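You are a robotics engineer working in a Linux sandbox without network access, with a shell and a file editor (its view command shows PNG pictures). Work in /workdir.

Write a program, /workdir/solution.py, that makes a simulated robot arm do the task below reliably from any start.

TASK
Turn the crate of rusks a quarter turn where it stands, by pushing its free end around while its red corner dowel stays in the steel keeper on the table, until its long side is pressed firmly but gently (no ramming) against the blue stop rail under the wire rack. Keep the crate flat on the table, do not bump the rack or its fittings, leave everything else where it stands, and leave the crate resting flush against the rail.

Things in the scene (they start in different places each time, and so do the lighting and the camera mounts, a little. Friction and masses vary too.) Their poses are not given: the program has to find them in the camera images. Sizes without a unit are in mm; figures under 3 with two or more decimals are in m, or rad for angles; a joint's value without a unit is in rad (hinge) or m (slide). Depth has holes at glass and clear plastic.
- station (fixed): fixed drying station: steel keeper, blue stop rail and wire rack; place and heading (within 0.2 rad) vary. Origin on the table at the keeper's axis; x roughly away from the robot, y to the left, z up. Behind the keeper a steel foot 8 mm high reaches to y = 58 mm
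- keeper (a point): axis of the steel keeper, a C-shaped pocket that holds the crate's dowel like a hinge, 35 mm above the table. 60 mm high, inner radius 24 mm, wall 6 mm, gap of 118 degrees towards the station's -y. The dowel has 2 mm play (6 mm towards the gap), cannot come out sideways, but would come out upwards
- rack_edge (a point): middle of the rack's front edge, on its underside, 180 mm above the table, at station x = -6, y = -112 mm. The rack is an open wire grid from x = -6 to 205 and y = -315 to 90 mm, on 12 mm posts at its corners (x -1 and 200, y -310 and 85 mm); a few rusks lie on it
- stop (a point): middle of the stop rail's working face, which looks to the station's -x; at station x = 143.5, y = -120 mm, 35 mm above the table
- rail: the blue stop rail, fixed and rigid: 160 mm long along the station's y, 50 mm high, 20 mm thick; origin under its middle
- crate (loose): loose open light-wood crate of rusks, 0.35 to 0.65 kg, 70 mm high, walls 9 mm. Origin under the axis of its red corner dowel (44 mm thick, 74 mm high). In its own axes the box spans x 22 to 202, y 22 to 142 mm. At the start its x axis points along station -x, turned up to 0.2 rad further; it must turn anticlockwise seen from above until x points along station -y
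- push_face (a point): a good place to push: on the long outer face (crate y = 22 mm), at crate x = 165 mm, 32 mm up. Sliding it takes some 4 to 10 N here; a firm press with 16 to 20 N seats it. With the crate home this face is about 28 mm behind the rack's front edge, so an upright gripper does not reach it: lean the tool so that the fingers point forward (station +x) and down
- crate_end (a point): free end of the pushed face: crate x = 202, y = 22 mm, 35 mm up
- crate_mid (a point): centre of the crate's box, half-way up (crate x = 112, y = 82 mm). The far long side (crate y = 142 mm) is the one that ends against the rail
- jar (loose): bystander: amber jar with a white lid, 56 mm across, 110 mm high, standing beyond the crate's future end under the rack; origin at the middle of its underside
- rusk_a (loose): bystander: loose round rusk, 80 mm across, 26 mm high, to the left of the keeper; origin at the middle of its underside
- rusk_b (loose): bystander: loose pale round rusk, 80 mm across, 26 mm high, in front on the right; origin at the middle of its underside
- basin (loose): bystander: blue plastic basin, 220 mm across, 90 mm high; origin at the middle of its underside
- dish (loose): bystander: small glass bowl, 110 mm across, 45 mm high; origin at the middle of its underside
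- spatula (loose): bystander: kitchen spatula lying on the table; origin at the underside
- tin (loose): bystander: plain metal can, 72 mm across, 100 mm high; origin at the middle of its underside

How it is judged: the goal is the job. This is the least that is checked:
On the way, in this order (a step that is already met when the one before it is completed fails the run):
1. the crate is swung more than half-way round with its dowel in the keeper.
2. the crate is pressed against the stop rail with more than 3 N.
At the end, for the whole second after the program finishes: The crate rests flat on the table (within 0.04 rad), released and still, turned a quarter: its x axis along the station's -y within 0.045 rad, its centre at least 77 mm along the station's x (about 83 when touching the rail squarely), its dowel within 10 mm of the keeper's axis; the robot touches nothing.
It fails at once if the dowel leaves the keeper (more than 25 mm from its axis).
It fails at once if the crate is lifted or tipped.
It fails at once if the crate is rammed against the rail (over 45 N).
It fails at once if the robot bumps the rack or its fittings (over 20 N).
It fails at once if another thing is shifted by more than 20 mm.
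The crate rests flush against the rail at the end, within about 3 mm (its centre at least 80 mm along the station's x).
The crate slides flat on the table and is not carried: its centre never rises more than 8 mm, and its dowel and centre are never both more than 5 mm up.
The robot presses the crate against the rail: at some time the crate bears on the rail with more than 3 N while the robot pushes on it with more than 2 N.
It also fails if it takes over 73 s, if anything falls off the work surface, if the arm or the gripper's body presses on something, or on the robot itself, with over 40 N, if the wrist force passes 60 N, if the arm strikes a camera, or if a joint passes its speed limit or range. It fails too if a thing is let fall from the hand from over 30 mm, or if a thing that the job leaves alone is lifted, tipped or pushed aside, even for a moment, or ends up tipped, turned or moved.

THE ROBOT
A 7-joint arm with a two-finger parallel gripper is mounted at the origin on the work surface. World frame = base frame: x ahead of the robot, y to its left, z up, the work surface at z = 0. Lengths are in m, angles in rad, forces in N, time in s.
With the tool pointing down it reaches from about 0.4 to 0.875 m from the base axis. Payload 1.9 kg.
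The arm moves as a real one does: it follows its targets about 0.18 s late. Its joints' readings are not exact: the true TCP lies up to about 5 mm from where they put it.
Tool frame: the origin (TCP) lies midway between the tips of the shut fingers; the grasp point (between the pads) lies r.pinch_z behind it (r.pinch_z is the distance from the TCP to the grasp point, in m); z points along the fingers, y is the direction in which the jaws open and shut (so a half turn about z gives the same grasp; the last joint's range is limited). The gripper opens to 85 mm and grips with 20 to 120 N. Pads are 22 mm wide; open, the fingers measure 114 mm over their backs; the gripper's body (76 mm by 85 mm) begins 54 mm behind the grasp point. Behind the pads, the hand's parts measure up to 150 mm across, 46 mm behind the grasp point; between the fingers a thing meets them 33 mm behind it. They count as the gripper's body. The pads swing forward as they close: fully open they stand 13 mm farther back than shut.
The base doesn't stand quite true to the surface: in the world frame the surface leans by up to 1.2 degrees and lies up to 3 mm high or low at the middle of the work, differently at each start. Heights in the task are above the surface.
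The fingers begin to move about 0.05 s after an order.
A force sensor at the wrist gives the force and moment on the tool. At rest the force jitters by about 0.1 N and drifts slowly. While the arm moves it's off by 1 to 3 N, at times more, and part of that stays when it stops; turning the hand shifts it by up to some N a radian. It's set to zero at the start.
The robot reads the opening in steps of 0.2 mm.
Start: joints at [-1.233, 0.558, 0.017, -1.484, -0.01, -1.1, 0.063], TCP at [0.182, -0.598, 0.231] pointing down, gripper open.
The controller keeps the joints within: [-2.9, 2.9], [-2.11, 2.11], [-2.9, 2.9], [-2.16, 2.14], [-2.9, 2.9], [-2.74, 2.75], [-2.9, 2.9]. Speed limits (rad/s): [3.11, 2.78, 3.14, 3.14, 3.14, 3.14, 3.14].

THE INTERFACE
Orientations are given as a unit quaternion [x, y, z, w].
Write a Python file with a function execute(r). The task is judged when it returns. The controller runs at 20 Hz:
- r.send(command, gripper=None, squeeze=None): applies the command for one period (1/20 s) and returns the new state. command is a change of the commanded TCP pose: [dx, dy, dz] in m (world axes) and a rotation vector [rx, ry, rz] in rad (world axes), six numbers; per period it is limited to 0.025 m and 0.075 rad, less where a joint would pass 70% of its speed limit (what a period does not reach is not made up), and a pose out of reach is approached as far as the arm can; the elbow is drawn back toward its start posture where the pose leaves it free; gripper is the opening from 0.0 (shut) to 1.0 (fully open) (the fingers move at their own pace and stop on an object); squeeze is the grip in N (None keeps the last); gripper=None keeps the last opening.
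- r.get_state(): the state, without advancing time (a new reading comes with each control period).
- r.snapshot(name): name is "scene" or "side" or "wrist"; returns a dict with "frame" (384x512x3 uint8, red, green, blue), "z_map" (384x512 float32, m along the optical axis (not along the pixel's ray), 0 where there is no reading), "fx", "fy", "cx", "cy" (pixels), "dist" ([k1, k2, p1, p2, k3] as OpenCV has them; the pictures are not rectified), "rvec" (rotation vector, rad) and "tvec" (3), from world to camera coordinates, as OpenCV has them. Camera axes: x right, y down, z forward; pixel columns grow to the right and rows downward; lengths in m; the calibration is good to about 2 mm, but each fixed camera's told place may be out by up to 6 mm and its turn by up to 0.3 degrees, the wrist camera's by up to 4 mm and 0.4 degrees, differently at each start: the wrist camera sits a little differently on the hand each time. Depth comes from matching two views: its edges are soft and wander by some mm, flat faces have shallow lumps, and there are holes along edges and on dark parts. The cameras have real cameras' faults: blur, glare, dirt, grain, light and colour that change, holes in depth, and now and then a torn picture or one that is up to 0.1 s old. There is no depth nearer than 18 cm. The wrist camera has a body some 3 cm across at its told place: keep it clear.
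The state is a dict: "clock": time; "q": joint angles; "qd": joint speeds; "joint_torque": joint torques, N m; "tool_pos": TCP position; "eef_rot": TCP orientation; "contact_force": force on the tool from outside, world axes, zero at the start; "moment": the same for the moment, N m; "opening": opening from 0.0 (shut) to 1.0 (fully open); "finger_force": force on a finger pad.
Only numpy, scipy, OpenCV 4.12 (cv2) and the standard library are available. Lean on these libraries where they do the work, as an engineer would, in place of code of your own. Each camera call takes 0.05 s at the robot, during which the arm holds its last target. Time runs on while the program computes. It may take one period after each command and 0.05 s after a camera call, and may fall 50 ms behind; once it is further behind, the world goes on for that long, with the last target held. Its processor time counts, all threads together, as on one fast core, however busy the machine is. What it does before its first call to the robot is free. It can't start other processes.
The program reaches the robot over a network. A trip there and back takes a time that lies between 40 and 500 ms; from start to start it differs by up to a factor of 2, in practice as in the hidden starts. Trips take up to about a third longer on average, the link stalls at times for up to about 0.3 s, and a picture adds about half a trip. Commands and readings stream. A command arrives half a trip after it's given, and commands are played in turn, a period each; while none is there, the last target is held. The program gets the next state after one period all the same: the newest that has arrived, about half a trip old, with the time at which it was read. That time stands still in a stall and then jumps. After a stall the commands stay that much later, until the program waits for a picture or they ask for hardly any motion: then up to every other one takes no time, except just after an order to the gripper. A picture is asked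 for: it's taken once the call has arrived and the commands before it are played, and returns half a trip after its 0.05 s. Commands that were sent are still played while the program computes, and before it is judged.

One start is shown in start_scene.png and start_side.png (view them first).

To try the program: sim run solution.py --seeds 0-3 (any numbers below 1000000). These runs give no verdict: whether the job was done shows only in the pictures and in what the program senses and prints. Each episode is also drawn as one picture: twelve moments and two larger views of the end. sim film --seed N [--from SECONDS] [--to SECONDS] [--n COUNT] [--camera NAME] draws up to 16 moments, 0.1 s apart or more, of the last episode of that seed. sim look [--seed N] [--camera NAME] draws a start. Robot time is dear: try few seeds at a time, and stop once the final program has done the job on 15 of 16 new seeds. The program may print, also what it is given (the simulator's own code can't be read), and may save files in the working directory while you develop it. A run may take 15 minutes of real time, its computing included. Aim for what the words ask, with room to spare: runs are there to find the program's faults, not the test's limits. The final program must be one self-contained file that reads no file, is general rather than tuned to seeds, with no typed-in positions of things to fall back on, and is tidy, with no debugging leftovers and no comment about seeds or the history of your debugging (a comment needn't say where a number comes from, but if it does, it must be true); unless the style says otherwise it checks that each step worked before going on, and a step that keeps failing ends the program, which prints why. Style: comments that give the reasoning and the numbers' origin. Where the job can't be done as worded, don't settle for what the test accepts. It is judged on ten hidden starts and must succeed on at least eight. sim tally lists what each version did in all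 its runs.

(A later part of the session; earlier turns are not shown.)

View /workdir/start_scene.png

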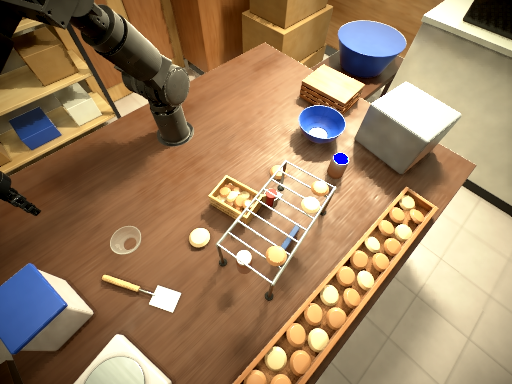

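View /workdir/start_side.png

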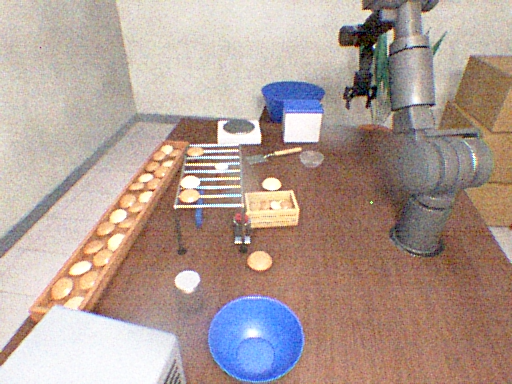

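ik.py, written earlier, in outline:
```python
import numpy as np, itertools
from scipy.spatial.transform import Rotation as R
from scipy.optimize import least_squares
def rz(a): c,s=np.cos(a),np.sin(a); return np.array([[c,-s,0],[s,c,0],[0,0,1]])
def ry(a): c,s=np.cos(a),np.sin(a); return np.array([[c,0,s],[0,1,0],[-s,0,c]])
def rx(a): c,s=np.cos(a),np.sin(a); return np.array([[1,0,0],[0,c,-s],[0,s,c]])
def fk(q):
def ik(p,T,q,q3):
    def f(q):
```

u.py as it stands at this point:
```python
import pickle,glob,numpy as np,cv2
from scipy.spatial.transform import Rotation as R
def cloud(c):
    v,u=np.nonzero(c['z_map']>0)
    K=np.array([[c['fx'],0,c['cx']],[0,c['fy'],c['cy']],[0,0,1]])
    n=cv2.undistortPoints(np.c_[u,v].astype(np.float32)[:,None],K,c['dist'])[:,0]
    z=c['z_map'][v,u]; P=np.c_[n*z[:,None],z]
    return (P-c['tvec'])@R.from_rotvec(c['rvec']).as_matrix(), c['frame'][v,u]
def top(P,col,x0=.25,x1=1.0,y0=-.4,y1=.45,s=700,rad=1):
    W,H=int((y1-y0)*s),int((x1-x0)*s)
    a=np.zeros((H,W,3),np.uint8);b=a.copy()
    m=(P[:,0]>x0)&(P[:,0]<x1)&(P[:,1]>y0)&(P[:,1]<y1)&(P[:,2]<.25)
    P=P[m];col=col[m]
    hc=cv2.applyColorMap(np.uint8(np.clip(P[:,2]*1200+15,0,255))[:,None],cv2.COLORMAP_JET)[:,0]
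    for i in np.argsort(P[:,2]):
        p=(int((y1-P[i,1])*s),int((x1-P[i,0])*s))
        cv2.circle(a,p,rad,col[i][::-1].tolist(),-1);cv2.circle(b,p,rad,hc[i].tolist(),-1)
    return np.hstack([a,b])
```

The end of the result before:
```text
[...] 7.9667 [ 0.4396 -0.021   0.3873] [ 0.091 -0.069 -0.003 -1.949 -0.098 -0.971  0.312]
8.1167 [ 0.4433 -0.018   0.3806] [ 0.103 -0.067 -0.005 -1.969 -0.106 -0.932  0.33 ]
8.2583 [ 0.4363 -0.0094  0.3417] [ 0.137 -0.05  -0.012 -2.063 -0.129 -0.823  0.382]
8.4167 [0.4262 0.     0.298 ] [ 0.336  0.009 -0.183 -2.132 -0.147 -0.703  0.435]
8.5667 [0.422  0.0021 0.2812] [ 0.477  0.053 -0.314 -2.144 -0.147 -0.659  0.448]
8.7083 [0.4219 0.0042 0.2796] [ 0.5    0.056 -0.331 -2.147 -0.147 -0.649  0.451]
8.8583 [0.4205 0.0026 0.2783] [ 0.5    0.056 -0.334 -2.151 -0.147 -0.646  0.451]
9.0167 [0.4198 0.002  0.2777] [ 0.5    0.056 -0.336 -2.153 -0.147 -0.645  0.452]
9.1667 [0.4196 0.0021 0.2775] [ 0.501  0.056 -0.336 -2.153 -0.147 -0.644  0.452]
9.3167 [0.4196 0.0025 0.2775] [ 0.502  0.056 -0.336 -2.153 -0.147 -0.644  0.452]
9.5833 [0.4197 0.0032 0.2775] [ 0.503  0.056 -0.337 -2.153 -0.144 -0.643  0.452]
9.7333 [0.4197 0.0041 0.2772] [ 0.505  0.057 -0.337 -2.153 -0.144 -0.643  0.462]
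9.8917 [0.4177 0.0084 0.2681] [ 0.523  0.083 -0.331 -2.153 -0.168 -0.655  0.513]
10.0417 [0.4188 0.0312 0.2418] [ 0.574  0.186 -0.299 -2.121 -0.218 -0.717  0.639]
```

```bash
cd /workdir; cat > ik2.py <<'E'
from ik import *
K=np.radians([-90,-60,-30,0])
for TH,PS in [((18,18,24,36),(14,24,30,30)),((16,16,22,35),(15,27,32,33))]:
    ts=np.linspace(-np.pi/2,0,10);S=[pose(t,*np.radians([np.interp(t,K,TH),np.interp(t,K,PS)])) for t in ts]
    print(TH,PS)
    for t,(p,T) in list(zip(ts,S)):
        W=pts@T.T+p;C=(W@rz(t))[pts[:,2]<-.04];cam=T@[.078,.02,-.142]+p
        print(' rack %.3f crate %.3f keeper %.3f z %.3f'%(np.hypot(np.minimum(W[:,0]+.006,0),W[:,2]-.183).min(),np.hypot(np.minimum(C[:,0]-.022,0),np.maximum(C[:,2]-.07,0)).min(),np.hypot(np.hypot(W[:,0],W[:,1])-.03,np.maximum(W[:,2]-.074,0)).min(),W[:,2].min()),cam.round(3),(p-.3224*T[:,2]).round(3))
    for x,y,h in [(.596,.04,-.17),(.61,.13,.18),(.58,.02,-.2),(.58,.02,.2),(.58,.14,.2),(.58,.14,-.2),(.6,.08,0),(.66,.1,0)]:
      for q3 in (0,-.5):
        q=np.array([.4,.7,0,-2,-.6,-.7,-.5]);Q=[]
        for p,T in S:
            q=ik(rz(h)@p+[x,y,0],rz(h)@T,q,q3);Q.append(q)
        Q=np.array(Q);print(x,y,h,q3,Q[:,3].round(2),Q[-1,4:].round(2))
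E
python3 ik2.py
```

```text
(18, 18, 24, 36) (14, 24, 30, 30)
 rack 0.068 crate 0.008 keeper 0.055 z 0.024 [-0.111  0.104  0.131] [-0.087  0.086  0.327]
 rack 0.063 crate 0.007 keeper 0.050 z 0.023 [-0.12   0.084  0.128] [-0.083  0.071  0.322]
 rack 0.055 crate 0.006 keeper 0.045 z 0.023 [-0.125  0.063  0.125] [-0.076  0.06   0.316]
 rack 0.045 crate 0.004 keeper 0.039 z 0.023 [-0.127  0.043  0.121] [-0.069  0.052  0.309]
 rack 0.040 crate 0.004 keeper 0.036 z 0.022 [-0.131  0.024  0.114] [-0.075  0.052  0.301]
 rack 0.036 crate 0.004 keeper 0.032 z 0.021 [-0.132  0.006  0.107] [-0.082  0.051  0.293]
 rack 0.031 crate 0.004 keeper 0.029 z 0.021 [-0.13  -0.013  0.1  ] [-0.091  0.048  0.284]
 rack 0.033 crate 0.007 keeper 0.029 z 0.020 [-0.13  -0.034  0.092] [-0.114  0.037  0.276]
 rack 0.032 crate 0.009 keeper 0.029 z 0.020 [-0.127 -0.056  0.083] [-0.136  0.02   0.266]
 rack 0.030 crate 0.011 keeper 0.029 z 0.019 [-0.119 -0.077  0.075] [-0.153 -0.004  0.255]
0.596 0.04 -0.17 0 [-1.91 -1.92 -1.93 -1.93 -1.96 -2.   -2.04 -2.13 -2.2  -2.25] [-2.11 -0.76 -0.68]
0.596 0.04 -0.17 -0.5 [-1.76 -1.78 -1.78 -1.78 -1.81 -1.85 -1.9  -2.02 -2.12 -2.15] [-2.34 -0.41 -0.33]
0.61 0.13 0.18 0 [-1.91 -1.92 -1.91 -1.91 -1.94 -1.98 -2.02 -2.1  -2.15 -2.18] [-2.37 -0.7  -0.73]
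0.61 0.13 0.18 -0.5 [-1.76 -1.77 -1.76 -1.76 -1.79 -1.84 -1.89 -2.01 -2.06 -2.05] [-2.73 -0.4  -0.2 ]
0.58 0.02 -0.2 0 [-1.95 -1.97 -1.98 -1.98 -2.01 -2.05 -2.09 -2.18 -2.25 -2.29] [-2.15 -0.78 -0.64]
0.58 0.02 -0.2 -0.5 [-1.81 -1.82 -1.83 -1.83 -1.86 -1.9  -1.95 -2.07 -2.17 -2.19] [-2.39 -0.44 -0.27]
0.58 0.02 0.2 0 [-2.1  -2.1  -2.09 -2.08 -2.12 -2.15 -2.18 -2.23 -2.25 -2.24] [-2.73 -0.73 -0.64]
0.58 0.02 0.2 -0.5 [-1.94 -1.94 -1.93 -1.93 -1.97 -2.02 -2.09 -2.13 -2.12 -2.11] [-3.13 -0.53 -0.04]
0.58 0.14 0.2 0 [-1.98 -1.99 -1.99 -1.99 -2.02 -2.06 -2.1  -2.17 -2.22 -2.24] [-2.41 -0.74 -0.67]
0.58 0.14 0.2 -0.5 [-1.83 -1.84 -1.84 -1.84 -1.87 -1.91 -1.97 -2.09 -2.12 -2.12] [-2.76 -0.45 -0.16]
0.58 0.14 -0.2 0 [-1.83 -1.85 -1.86 -1.87 -1.9  -1.94 -1.98 -2.07 -2.16 -2.23] [-1.79 -0.77 -0.71]
0.58 0.14 -0.2 -0.5 [-1.69 -1.71 -1.72 -1.73 -1.75 -1.79 -1.83 -1.94 -2.06 -2.15] [-1.8  -0.38 -0.58]
0.6 0.08 0 0 [-1.92 -1.93 -1.94 -1.94 -1.97 -2.01 -2.05 -2.13 -2.2  -2.23] [-2.25 -0.74 -0.69]
0.6 0.08 0 -0.5 [-1.78 -1.79 -1.79 -1.79 -1.82 -1.86 -1.91 -2.04 -2.11 -2.12] [-2.55 -0.42 -0.25]
0.66 0.1 0 0 [-1.74 -1.75 -1.75 -1.74 -1.78 -1.82 -1.86 -1.95 -2.03 -2.07] [-2.08 -0.68 -0.85]
0.66 0.1 0 -0.5 [-1.6  -1.6  -1.6  -1.6  -1.63 -1.67 -1.72 -1.83 -1.95 -1.97] [-2.31 -0.32 -0.46]
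(16, 16, 22, 35) (15, 27, 32, 33)
 rack 0.065 crate 0.006 keeper 0.053 z 0.024 [-0.109  0.1    0.134] [-0.082  0.075  0.328]
 rack 0.057 crate 0.006 keeper 0.047 z 0.023 [-0.116  0.08   0.13 ] [-0.072  0.061  0.322]
 rack 0.045 crate 0.003 keeper 0.041 z 0.023 [-0.119  0.061  0.126] [-0.061  0.053  0.314]
 rack 0.033 crate 0.001 keeper 0.034 z 0.022 [-0.12   0.042  0.12 ] [-0.05   0.05   0.305]
 rack 0.029 crate 0.001 keeper 0.031 z 0.022 [-0.124  0.025  0.114] [-0.057  0.052  0.298]
 rack 0.026 crate 0.002 keeper 0.028 z 0.021 [-0.126  0.007  0.108] [-0.066  0.052  0.29 ]
 rack 0.022 crate 0.002 keeper 0.026 z 0.021 [-0.125 -0.012  0.102] [-0.076  0.051  0.283]
 rack 0.026 crate 0.004 keeper 0.025 z 0.020 [-0.126 -0.031  0.092] [-0.101  0.045  0.273]
 rack 0.028 crate 0.006 keeper 0.025 z 0.020 [-0.122 -0.051  0.083] [-0.124  0.031  0.262]
 rack 0.028 crate 0.008 keeper 0.025 z 0.019 [-0.115 -0.071  0.073] [-0.144  0.011  0.25 ]
0.596 0.04 -0.17 0 [-1.9  -1.9  -1.89 -1.87 -1.91 -1.95 -2.   -2.09 -2.17 -2.22] [-1.98 -0.78 -0.76]
0.596 0.04 -0.17 -0.5 [-1.76 -1.75 -1.74 -1.73 -1.76 -1.8  -1.85 -1.96 -2.08 -2.13] [-2.13 -0.41 -0.49]
0.61 0.13 0.18 0 [-1.9  -1.88 -1.87 -1.85 -1.89 -1.93 -1.98 -2.06 -2.12 -2.16] [-2.24 -0.73 -0.8 ]
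0.61 0.13 0.18 -0.5 [-1.75 -1.74 -1.72 -1.7  -1.74 -1.78 -1.84 -1.96 -2.04 -2.05] [-2.53 -0.4  -0.35]
0.58 0.02 -0.2 0 [-1.95 -1.94 -1.93 -1.92 -1.96 -2.   -2.05 -2.13 -2.21 -2.27] [-2.02 -0.79 -0.71]
0.58 0.02 -0.2 -0.5 [-1.8  -1.8  -1.79 -1.78 -1.81 -1.85 -1.9  -2.02 -2.13 -2.17] [-2.19 -0.43 -0.42]
0.58 0.02 0.2 0 [-2.08 -2.06 -2.04 -2.02 -2.06 -2.1  -2.14 -2.2  -2.23 -2.24] [-2.61 -0.76 -0.71]
0.58 0.02 0.2 -0.5 [-1.92 -1.9  -1.88 -1.87 -1.91 -1.97 -2.04 -2.11 -2.12 -2.11] [-2.98 -0.52 -0.15]
0.58 0.14 0.2 0 [-1.97 -1.96 -1.94 -1.93 -1.96 -2.01 -2.05 -2.13 -2.19 -2.23] [-2.29 -0.76 -0.74]
0.58 0.14 0.2 -0.5 [-1.82 -1.81 -1.79 -1.78 -1.82 -1.86 -1.92 -2.04 -2.1  -2.11] [-2.58 -0.44 -0.29]
0.58 0.14 -0.2 0 [-1.83 -1.83 -1.83 -1.82 -1.85 -1.89 -1.93 -2.02 -2.12 -2.19] [-1.67 -0.8  -0.8 ]
0.58 0.14 -0.2 -0.5 [-1.69 -1.69 -1.69 -1.68 -1.71 -1.75 -1.79 -1.89 -2.   -2.11] [-1.55 -0.39 -0.79]
0.6 0.08 0 0 [-1.91 -1.91 -1.89 -1.88 -1.91 -1.96 -2.   -2.09 -2.16 -2.21] [-2.13 -0.76 -0.77]
0.6 0.08 0 -0.5 [-1.77 -1.76 -1.75 -1.73 -1.77 -1.81 -1.86 -1.98 -2.08 -2.11] [-2.35 -0.41 -0.4 ]
0.66 0.1 0 0 [-1.73 -1.72 -1.7  -1.68 -1.72 -1.76 -1.81 -1.91 -1.99 -2.05] [-1.96 -0.71 -0.94]
0.66 0.1 0 -0.5 [-1.58 -1.58 -1.56 -1.54 -1.58 -1.62 -1.67 -1.78 -1.9  -1.96] [-2.07 -0.34 -0.66]
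```

```bash
cd /workdir; cat > g.py <<'E'
from u import *
im=np.zeros((900,1600,3),np.uint8)
for k in (0,1):
    for x in range(-200,201,50): cv2.line(im,(400+800*k+2*x,0),(400+800*k+2*x,900),(60,60,60))
for z in range(0,450,50): cv2.line(im,(0,880-2*z),(1600,880-2*z),(60,60,60))
for f in sorted(glob.glob('data/d_*.pkl')):
    d=pickle.load(open(f,'rb'));s=d['log'][-1];T=R.from_quat(s['eef_rot']).as_matrix()
    for n,c in [('side2',(0,255,0)),('scene2',(0,128,255))]:
        P=(cloud(d[n])[0]-s['tool_pos'])@T*1000
        P=P[(P[:,2]<5)&(P[:,2]>-430)&(abs(P[:,:2]).max(1)<150)]
        for p in P:
            for k in (0,1): cv2.circle(im,(int(400+800*k+2*p[k]),int(880+2*p[2])),1,c,-1)
a=cv2.resize(d['side2']['frame'][80:280,200:400,::-1],(800,800),interpolation=cv2.INTER_CUBIC);b=cv2.resize(d['scene2']['frame'][10:210,170:370,::-1],(800,800),interpolation=cv2.INTER_CUBIC)
cv2.imwrite('pics/t.png',np.vstack([im,np.hstack([a,b])]))
from ik import *
for th,ps in [(30,30),(32,30),(32,36),(34,36),(34,40),(36,40)]:
    p,T=pose(0,*np.radians([th,ps]));p=p+[0,-.007,0];W=pts@T.T+p;C=W[pts[:,2]<-.04]
    print(th,ps,' rack %.3f crate %.3f keeper %.3f'%(np.hypot(np.minimum(W[:,0]+.006,0),W[:,2]-.183).min(),np.hypot(np.minimum(C[:,0]-.022,0),np.maximum(C[:,2]-.07,0)).min(),np.hypot(np.hypot(W[:,0],W[:,1])-.03,np.maximum(W[:,2]-.074,0)).min()),(T@[.078,.02,-.142]+p).round(3),[[ik(rz(h)@p+[x,y,0],rz(h)@T,np.array([.2,.8,0,-2.1,-2,-.7,-.7]),q3)[3].round(2).item() for q3 in (0,-.3,-.6)] for x,y,h in [(.59,.03,-.2),(.61,.08,0)]])
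E
python3 g.py
```

View /workdir/pics/t.png

```text
30 30  rack 0.016 crate 0.008 keeper 0.036 [-0.113 -0.084  0.088] [[-2.22, -2.17, -2.11], [-2.16, -2.1, -2.02]]
32 30  rack 0.021 crate 0.009 keeper 0.036 [-0.115 -0.084  0.083] [[-2.24, -2.18, -2.12], [-2.18, -2.12, -2.04]]
32 36  rack 0.021 crate 0.004 keeper 0.028 [-0.11  -0.072  0.075] [[-2.2, -2.14, -2.1], [-2.14, -2.09, -2.03]]
34 36  rack 0.026 crate 0.005 keeper 0.028 [-0.111 -0.072  0.071] [[-2.21, -2.16, -2.11], [-2.16, -2.1, -2.05]]
34 40  rack 0.026 crate 0.001 keeper 0.025 [-0.107 -0.065  0.065] [[-2.17, -2.12, -2.08], [-2.13, -2.08, -2.03]]
36 40  rack 0.030 crate 0.002 keeper 0.025 [-0.108 -0.065  0.061] [[-2.19, -2.14, -2.09], [-2.14, -2.09, -2.04]]
```

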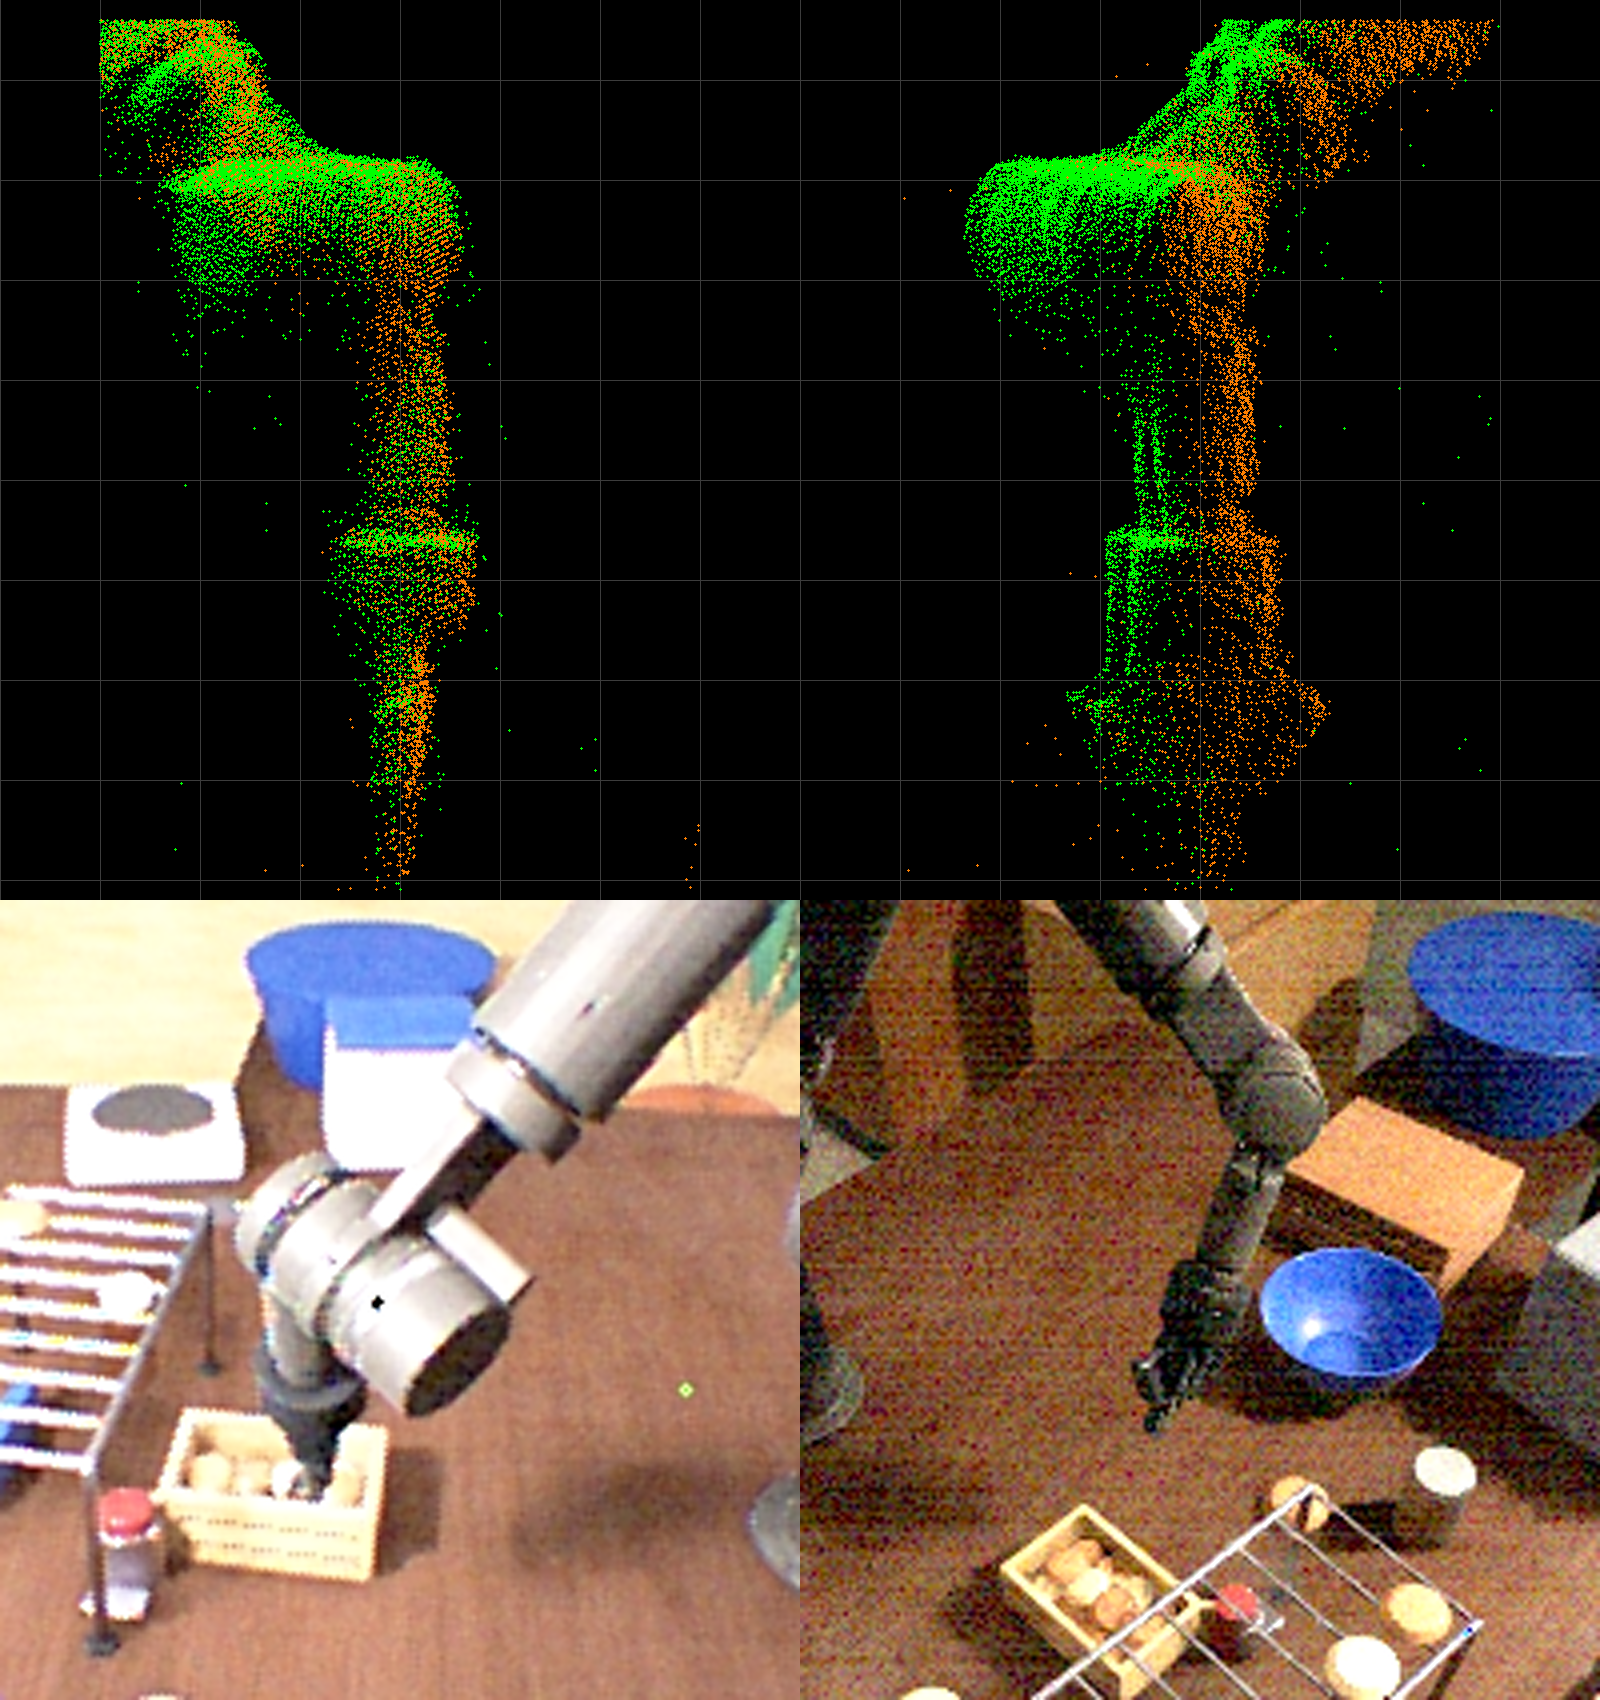

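```bash
cd /workdir; cat > solution.py <<'E'
"""Swing the crate of rusks a quarter turn about its dowel and seat it on the stop rail.

The fixed cameras find the rack; the wrist camera then measures station and crate from
above. The shut fingertips push the crate along an arc about the keeper, stop short of
the rail and press it home by force feedback. A last look from above checks the result.
All vision uses depth and the known sizes, so it does not depend on the light.

Units are m, rad, N and s. A planar pose is (x, y, heading) on the table.
"""
import cv2
import numpy as np
from scipy.optimize import least_squares
from scipy.spatial.transform import Rotation

# Sizes from the task. Rectangles are (x0, x1, y0, y1) along the middle of a bar or wall.
RACK_FRAME = (-0.001, 0.200, -0.310, 0.085)
RACK_Z = 0.185                  # underside at 180 mm, plus about half a bar
RAIL_X = 0.1435
CRATE_RIM = (0.0265, 0.1975, 0.0265, 0.1375)
CRATE_Z = 0.070
CRATE_MID = (0.112, 0.082)
FACE_Y, FAR_Y = 0.022, 0.142    # the pushed face and the side that meets the rail
PUSH_X = 0.165
HOME = -np.pi / 2               # the seated crate's heading in the station

# The pads are 22 mm wide, so the leaning tips' leading corner lies about 11 mm ahead of
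# the TCP and a little above it: it meets the face near the advised height of 32 mm.
TIP_AHEAD, PUSH_Z = 0.011, 0.029

# Tool lean against the crate's angle from home. The forward lean lets only the tips
# touch the crate and, at home, keeps the 76 mm body some 20 mm off the rack's edge.
# On its own it would fold the elbow to its limit and straighten the wrist (singular),
# so the wrist also leans sideways, towards the dowel.
LEAN_AT = np.radians([-90, -60, -30, 0])
LEAN_FORWARD = np.radians([20, 20, 24, 31])
LEAN_SIDEWAYS = np.radians([14, 24, 32, 36])

PERIOD = 0.05
WORST_DELAY = 1.0               # slowest round trip plus the arm's lag, rounded up
SEAT_FORCE = 18.0               # middle of the 16 to 20 N that seat the crate
JAM_FORCE = 25.0                # well over sliding (4 to 10 N), well under ramming (45 N)
BUMP_FORCE = 10.0               # well over the sensor's error in free motion (1 to 3 N)
STOP_SHORT = 0.014              # covers the errors of TCP, wrist camera and dowel play


class Failure(Exception):
    """A step did not work and the program must not go on."""


# ---------------------------------------------------------------- geometry

def rot2(angle):
    c, s = np.cos(angle), np.sin(angle)
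    return np.array([[c, -s], [s, c]])


def into(pose, xy):
    """Points in the axes of a planar pose."""
    return (xy - pose[:2]) @ rot2(pose[2])


class Frame:
    """A frame on the table, given in world coordinates."""

    def __init__(self, origin, rot):
        self.origin, self.rot = origin, rot

    def local(self, points):
        return (points - self.origin) @ self.rot.as_matrix()

    def world(self, pos, rot):
        return self.origin + self.rot.apply(pos), self.rot * rot

    def moved(self, pose):
        return Frame(*self.world([pose[0], pose[1], 0], Rotation.from_euler("z", pose[2])))


def outline_distance(xy, rect):
    """Signed distance to a rectangle's nearest side, positive outside."""
    x, y = xy.T
    return np.max([rect[0] - x, x - rect[1], rect[2] - y, y - rect[3]], axis=0)


def push_pose(station, angle, advance=0.0, height=PUSH_Z):
    """Tool pose that just touches a crate `angle` from home, moved on by `advance`.

    The hand's slim side faces the crate and its camera trails, away from the rack.
    """
    forward = np.interp(angle, LEAN_AT, LEAN_FORWARD)
    sideways = np.interp(angle, LEAN_AT, LEAN_SIDEWAYS)
    return station.moved((0, 0, angle)).world(
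        [FACE_Y - TIP_AHEAD + advance, -PUSH_X, height],
        Rotation.from_euler("YXY", [-forward, -sideways, np.pi]))


def survey_pose(station):
    """Tool pose from which the wrist camera sees crate, rack edge and rail at once.

    The camera is tilted 0.31 rad on the hand; the same lean makes it look straight down.
    """
    return station.world([-0.14, -0.09, 0.41], Rotation.from_euler("YX", [-0.31, np.pi]))


# ---------------------------------------------------------------- vision

def cloud(shot):
    """World points of a depth picture, within the arm's working area."""
    v, u = np.nonzero(shot["z_map"] > 0)
    if len(u) < 5000:
        raise Failure("the camera gives hardly any depth")
    matrix = np.array([[shot["fx"], 0, shot["cx"]], [0, shot["fy"], shot["cy"]], [0, 0, 1]])
    rays = cv2.undistortPoints(np.c_[u, v].astype(np.float32)[:, None], matrix,
                               np.asarray(shot["dist"]))[:, 0]
    z = shot["z_map"][v, u]
    points = (np.c_[rays * z[:, None], z] - shot["tvec"]) \
        @ Rotation.from_rotvec(shot["rvec"]).as_matrix()
    x, y, z = points.T
    return points[(x > 0.2) & (x < 1.05) & (abs(y) < 0.55) & (abs(z) < 0.25)]


def fit_table(points):
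    """Frame on the table's plane. The first band spans its stated lean and offset."""
    points = points[::7]
    design = np.c_[points[:, :2], np.ones(len(points))]
    plane = np.zeros(3)
    for band in (0.025, 0.012, 0.006, 0.004):
        near = abs(points[:, 2] - design @ plane) < band
        if near.sum() < 500:
            raise Failure("the table is not visible")
        plane = np.linalg.lstsq(design[near], points[near, 2], rcond=None)[0]
    return Frame(np.array([0, 0, plane[2]]), Rotation.from_rotvec([plane[1], -plane[0], 0]))


def layer(points, height, band):
    return points[abs(points[:, 2] - height) < band, :2]


def match_outline(xy, rect, headings, cell=0.005):
    """Planar pose at which a rectangle's outline covers the most occupied grid cells."""
    if len(xy) < 100:
        raise Failure("too few depth points at the expected height")
    ring = np.ones((round((rect[3] - rect[2]) / cell) + 3,
                    round((rect[1] - rect[0]) / cell) + 3), np.float32)
    ring[3:-3, 3:-3] = 0
    pad = max(ring.shape) // 2 + 1
    matches = []
    for heading in headings:
        turned = xy @ rot2(heading)
        corner = turned.min(axis=0) - pad * cell
        col, row = np.round((turned - corner) / cell).astype(int).T
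        grid = np.zeros((row.max() + pad, col.max() + pad), np.float32)
        grid[row, col] = 1
        _, score, _, at = cv2.minMaxLoc(cv2.matchTemplate(grid, ring, cv2.TM_CCORR))
        origin = corner + (np.array(at) + 1) * cell - [rect[0], rect[2]]
        matches.append((score, *(rot2(heading) @ origin), heading))
    return np.array(max(matches)[1:])


def robust_fit(residuals, guess):
    """Least squares that discounts the stray points along depth edges."""
    return least_squares(residuals, guess, loss="cauchy", f_scale=0.005, x_scale=[1, 1, 5])


def find_station(shots):
    """Rough station frame from the rack's outline in the fixed cameras."""
    clouds = [cloud(shot) for shot in shots]
    table = fit_table(clouds[0])
    xy = layer(table.local(np.vstack(clouds)), RACK_Z, 0.012)
    pose = match_outline(xy, RACK_FRAME, np.arange(-0.3, 0.31, 0.02))
    on_rack = xy[abs(outline_distance(into(pose, xy), RACK_FRAME)) < 0.008]
    # The outline is 1.2 m long, so it crosses at least 60 cells of 20 mm.
    if len(np.unique(np.round(on_rack / 0.02), axis=0)) < 40:
        raise Failure("the rack was not found")
    return table.moved(pose)


def refine_station(points, rough):
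    """Station frame from the rack's bars and the rail's face in a wrist view."""
    table = fit_table(points)
    guess = np.r_[table.local(rough.origin)[:2], (table.rot.inv() * rough.rot).as_rotvec()[2]]
    points = table.local(points)
    bars = layer(points, RACK_Z, 0.008)
    bars = bars[abs(outline_distance(into(guess, bars), RACK_FRAME)) < 0.024]
    face = layer(points, 0.025, 0.013)
    x, y = into(guess, face).T
    face = face[(abs(x - RAIL_X) < 0.025) & (abs(y + 0.120) < 0.075)]
    if len(bars) < 500 or len(face) < 30:
        raise Failure("the wrist camera does not see the rack and the rail")
    fit = robust_fit(lambda pose: np.r_[outline_distance(into(pose, bars), RACK_FRAME),
                                        into(pose, face)[:, 0] - RAIL_X], guess)
    if max(np.median(abs(part)) for part in np.split(fit.fun, [len(bars)])) > 0.005:
        raise Failure("the rack and the rail do not fit the station's shape")
    return table.moved(fit.x)


def find_crate(points, station, angles):
    """The crate's planar pose in the station, from its rim; `angles` count from home."""
    xy = layer(station.local(points), CRATE_Z, 0.005)
    radius = np.hypot(*xy.T)
    xy = xy[(radius > 0.04) & (radius < 0.26)]      # between keeper and farthest corner
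    guess = match_outline(xy, CRATE_RIM, HOME + angles)
    rim = xy[abs(outline_distance(into(guess, xy), CRATE_RIM)) < 0.012]
    if len(rim) < 300:
        raise Failure("the crate's rim was not found")
    pose = robust_fit(lambda pose: outline_distance(into(pose, rim), CRATE_RIM), guess).x
    if np.hypot(*pose[:2]) > 0.010:
        raise Failure("the crate's dowel is not seen in the keeper")
    return pose


def retry(measure, tries=4):
    """Measure again after a failure: a picture may be torn or full of holes."""
    for _ in range(tries - 1):
        try:
            return measure()
        except Failure:
            pass
    return measure()


# ---------------------------------------------------------------- motion

class Arm:
    """Turns absolute tool poses into the controller's increments and watches the force."""

    def __init__(self, r):
        self.r = r
        self.state = r.get_state()
        self.pos, self.rot = self.measured()
        self.bias = np.zeros(3)

    def measured(self):
        return np.array(self.state["tool_pos"]), Rotation.from_quat(self.state["eef_rot"])

    def force(self):
        return self.state["contact_force"] - self.bias

    def step(self, pos, rot):
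        command = np.r_[pos - self.pos, (rot * self.rot.inv()).as_rotvec()]
        self.state = self.r.send(command, gripper=0.0)
        self.pos, self.rot = pos, rot

    def hold(self, seconds):
        """Keep the target; returns the mean force meanwhile."""
        forces = []
        for _ in range(round(seconds / PERIOD)):
            self.step(self.pos, self.rot)
            forces.append(self.force())
        return np.mean(forces, axis=0)

    def tare(self):
        self.bias = self.bias + self.hold(0.25)

    def follow(self, path, seconds, limit):
        """Run path(0) to path(1), starting and ending softly; stop at `limit` newtons."""
        for phase in np.linspace(0, np.pi, round(seconds / PERIOD) + 1)[1:]:
            self.step(*path((1 - np.cos(phase)) / 2))
            force = np.linalg.norm(self.force())
            if force > limit:
                raise Failure(f"the tool met an unexpected force of {force:.0f} N")

    def move(self, pos, rot, speed=0.2, limit=BUMP_FORCE):
        """Straight move, turning slowly enough for the joints to keep up."""
        pos0, rot0 = self.pos, self.rot
        shift, turn = pos - pos0, (rot * rot0.inv()).as_rotvec()
        seconds = max(np.linalg.norm(shift) / speed, np.linalg.norm(turn) / 0.65, 0.4)
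        self.follow(lambda s: (pos0 + s * shift, Rotation.from_rotvec(s * turn) * rot0),
                    seconds, limit)

    def reach(self, pos, rot, speed=0.2, limit=BUMP_FORCE):
        """Move, come to rest and make up any motion that the controller dropped."""
        for _ in range(3):
            self.move(pos, rot, speed, limit)
            self.hold(WORST_DELAY)
            for _ in range(10):
                at, facing = self.measured()
                if np.linalg.norm(at - pos) < 0.005 and (facing * rot.inv()).magnitude() < 0.03:
                    return
                self.hold(PERIOD)
            self.pos, self.rot = self.measured()
        raise Failure("the arm does not reach its target")


# ---------------------------------------------------------------- the job

def survey(r, arm):
    """Returns the station's frame and the crate's angle from home."""
    rough = retry(lambda: find_station([r.snapshot("scene"), r.snapshot("side")]))
    pos, rot = survey_pose(rough)
    arm.move(arm.pos + [0, 0, 0.08], arm.rot)       # rise first, to pass well over the rack
    arm.reach(pos, rot, speed=0.25)

    def measure():
        points = cloud(r.snapshot("wrist"))
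        station = refine_station(points, rough)
        crate = find_crate(points, station, np.arange(-0.1, 0.31, 0.04) - np.pi / 2)
        return station, crate[2] - HOME

    return retry(measure)


def swing(arm, station, start):
    """Come down beside the crate and push it round until just short of the rail."""
    start -= 0.025 / PUSH_X                         # come down 25 mm clear of the face
    end = -STOP_SHORT / PUSH_X
    arm.reach(*push_pose(station, start, height=0.12))
    arm.tare()
    arm.move(*push_pose(station, start), speed=0.06)
    arm.follow(lambda s: push_pose(station, start + s * (end - start)), 9.0, JAM_FORCE)
    return end


def seat(arm, station, angle):
    inward = station.rot.apply([1, 0, 0])
    arm.reach(*push_pose(station, angle, advance=-0.006), limit=JAM_FORCE)
    arm.tare()
    arm.move(*push_pose(station, angle), speed=0.006, limit=JAM_FORCE)
    travel = angle * PUSH_X
    while travel < 0.025:
        force = -arm.force() @ inward
        if force > 16:
            break
        travel += PERIOD * (0.002 if force < 11 else 0.0007)
        arm.step(*push_pose(station, min(travel, 0) / PUSH_X, max(travel, 0)))
    print(travel, arm.hold(1.5))


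def withdraw(arm, station):
    arm.move(*push_pose(station, -0.2), speed=0.04, limit=45)
    arm.follow(lambda s: push_pose(station, -0.2 - 1.2 * s, height=PUSH_Z + 0.2 * s), 2.5, BUMP_FORCE)
    arm.reach(*survey_pose(station))


def execute(r):
    arm = Arm(r)
    try:
        station, start = survey(r, arm)
        print(station.origin, station.rot.as_rotvec(), start)
        angle = swing(arm, station, start)
        seat(arm, station, angle)
        withdraw(arm, station)
        crate = retry(lambda: find_crate(cloud(r.snapshot("wrist")), station, np.arange(-0.4, 0.1, 0.04)))
        print(crate - [0, 0, HOME], crate[:2] + rot2(crate[2]) @ CRATE_MID)
    except Failure as why:
        print("Stopped:", why)
E
cat > wrap.txt <<'E'

import pickle
_exec=execute; _survey=survey; _D={'log':[],'shots':[]}
def survey(r,arm):
    o=_survey(r,arm); _D['st']=(o[0].origin,o[0].rot.as_rotvec(),o[1]); return o
_step=Arm.step
def _s(self,pos,rot):
    _step(self,pos,rot); _D['log'].append(dict(self.state,cmd=pos,crot=rot.as_quat(),bias=self.bias))
Arm.step=_s
class _W:
    def __init__(s,r): s.r=r; s.send=r.send; s.get_state=r.get_state
    def snapshot(s,n):
        c=s.r.snapshot(n); _D['shots'].append((n,c)); return c
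def execute(r):
    try: _exec(_W(r))
    finally:
        n='data/r_%d.pkl'%int(abs(_D['shots'][0][1]['tvec'][0])*1e6); print(n,[np.round(x,3) for x in _D.get('st',[])],len(_D['shots'])); pickle.dump(_D,open(n,'wb'))
E
cat > show.py <<'E'
from u import *;import sys
np.set_printoptions(suppress=True,linewidth=200)
d=pickle.load(open(sys.argv[1],'rb'));o,rv,a=d['st'];M=R.from_rotvec(rv).as_matrix()
t0,t1,n=float(sys.argv[2]),float(sys.argv[3]),int(sys.argv[4])
for s in d['log'][::n]:
    if t0<s['clock']<t1: print('%.2f'%s['clock'],((s['cmd']-o)@M*1e3).round(1),((s['tool_pos']-o)@M*1e3).round(1),'F',((s['contact_force']-s['bias'])@M).round(1),'%.3f'%(R.from_quat(s['crot'])*R.from_quat(s['eef_rot']).inv()).magnitude(),s['q'].round(2))
E
python3 -c "
from solution import *;import glob,pickle,time
for f in glob.glob('data/d_*'):
    d=pickle.load(open(f,'rb'));t=time.time();s=find_station([d['scene'],d['side']]);print(s.origin,s.rot.as_rotvec(),time.time()-t)
    for w in ('w0','w1'):
      try:
        P=cloud(d[w]);s2=refine_station(P,s);print(s2.origin,s2.rot.as_rotvec());print(find_crate(P,s2,np.arange(-0.1, 0.31, 0.04) - np.pi / 2),time.time()-t)
      except Failure as e: print(e)
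" && cat solution.py wrap.txt > dev.py && sim run dev.py --seeds 2
```

```text
[ 0.62720933  0.10321636 -0.00153901] [ 0.01584625  0.00324493 -0.09999782] 0.10961508750915527
[0.63500795 0.11014776 0.00222354] [ 0.02324066 -0.00687945 -0.09292917]
the crate's dowel is not seen in the keeper
[0.63343205 0.10761155 0.00293229] [ 0.02395239 -0.00675927 -0.09103126]
[-5.50849403e-04 -3.81264337e-04 -3.10390896e+00] 0.1848297119140625
[ 0.59896225  0.04254826 -0.00092195] [ 0.01976915 -0.00222555 -0.17999407] 0.06966304779052734
[6.01931529e-01 3.96501458e-02 4.21672981e-05] [ 0.01704941 -0.01047745 -0.17030407]
[-7.28537394e-04  1.18040247e-03 -3.11660927e+00] 0.10708832740783691
[0.60067161 0.04091341 0.0007744 ] [ 0.01806819 -0.01021784 -0.16902605]
[ 8.95732233e-04  2.94045673e-05 -3.10588342e+00] 0.14677190780639648
seed 2: ran (43.17 s)
  peaks (forces smoothed over 0.04 s; joint_speed as a share of its limit): {'wrist_N': 19.03, 'joint_speed': 0.29}
  printed:
    [0.60117714 0.04085717 0.00076641] [ 0.01708765 -0.01053989 -0.16950962] -1.532249807603753
    0.007469999999999984 [-15.21328454   9.95697454   5.85625854]
    [-0.00131347 -0.00441778  0.00968637] [ 0.08176754 -0.11561825]
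    data/r_414794.pkl [array([0.601, 0.041, 0.001]), array([ 0.017, -0.011, -0.17 ]), np.float64(-1.532)] 4
seed 2 drawn, picture: /workdir/pics/film_5_2.png
1 run
```

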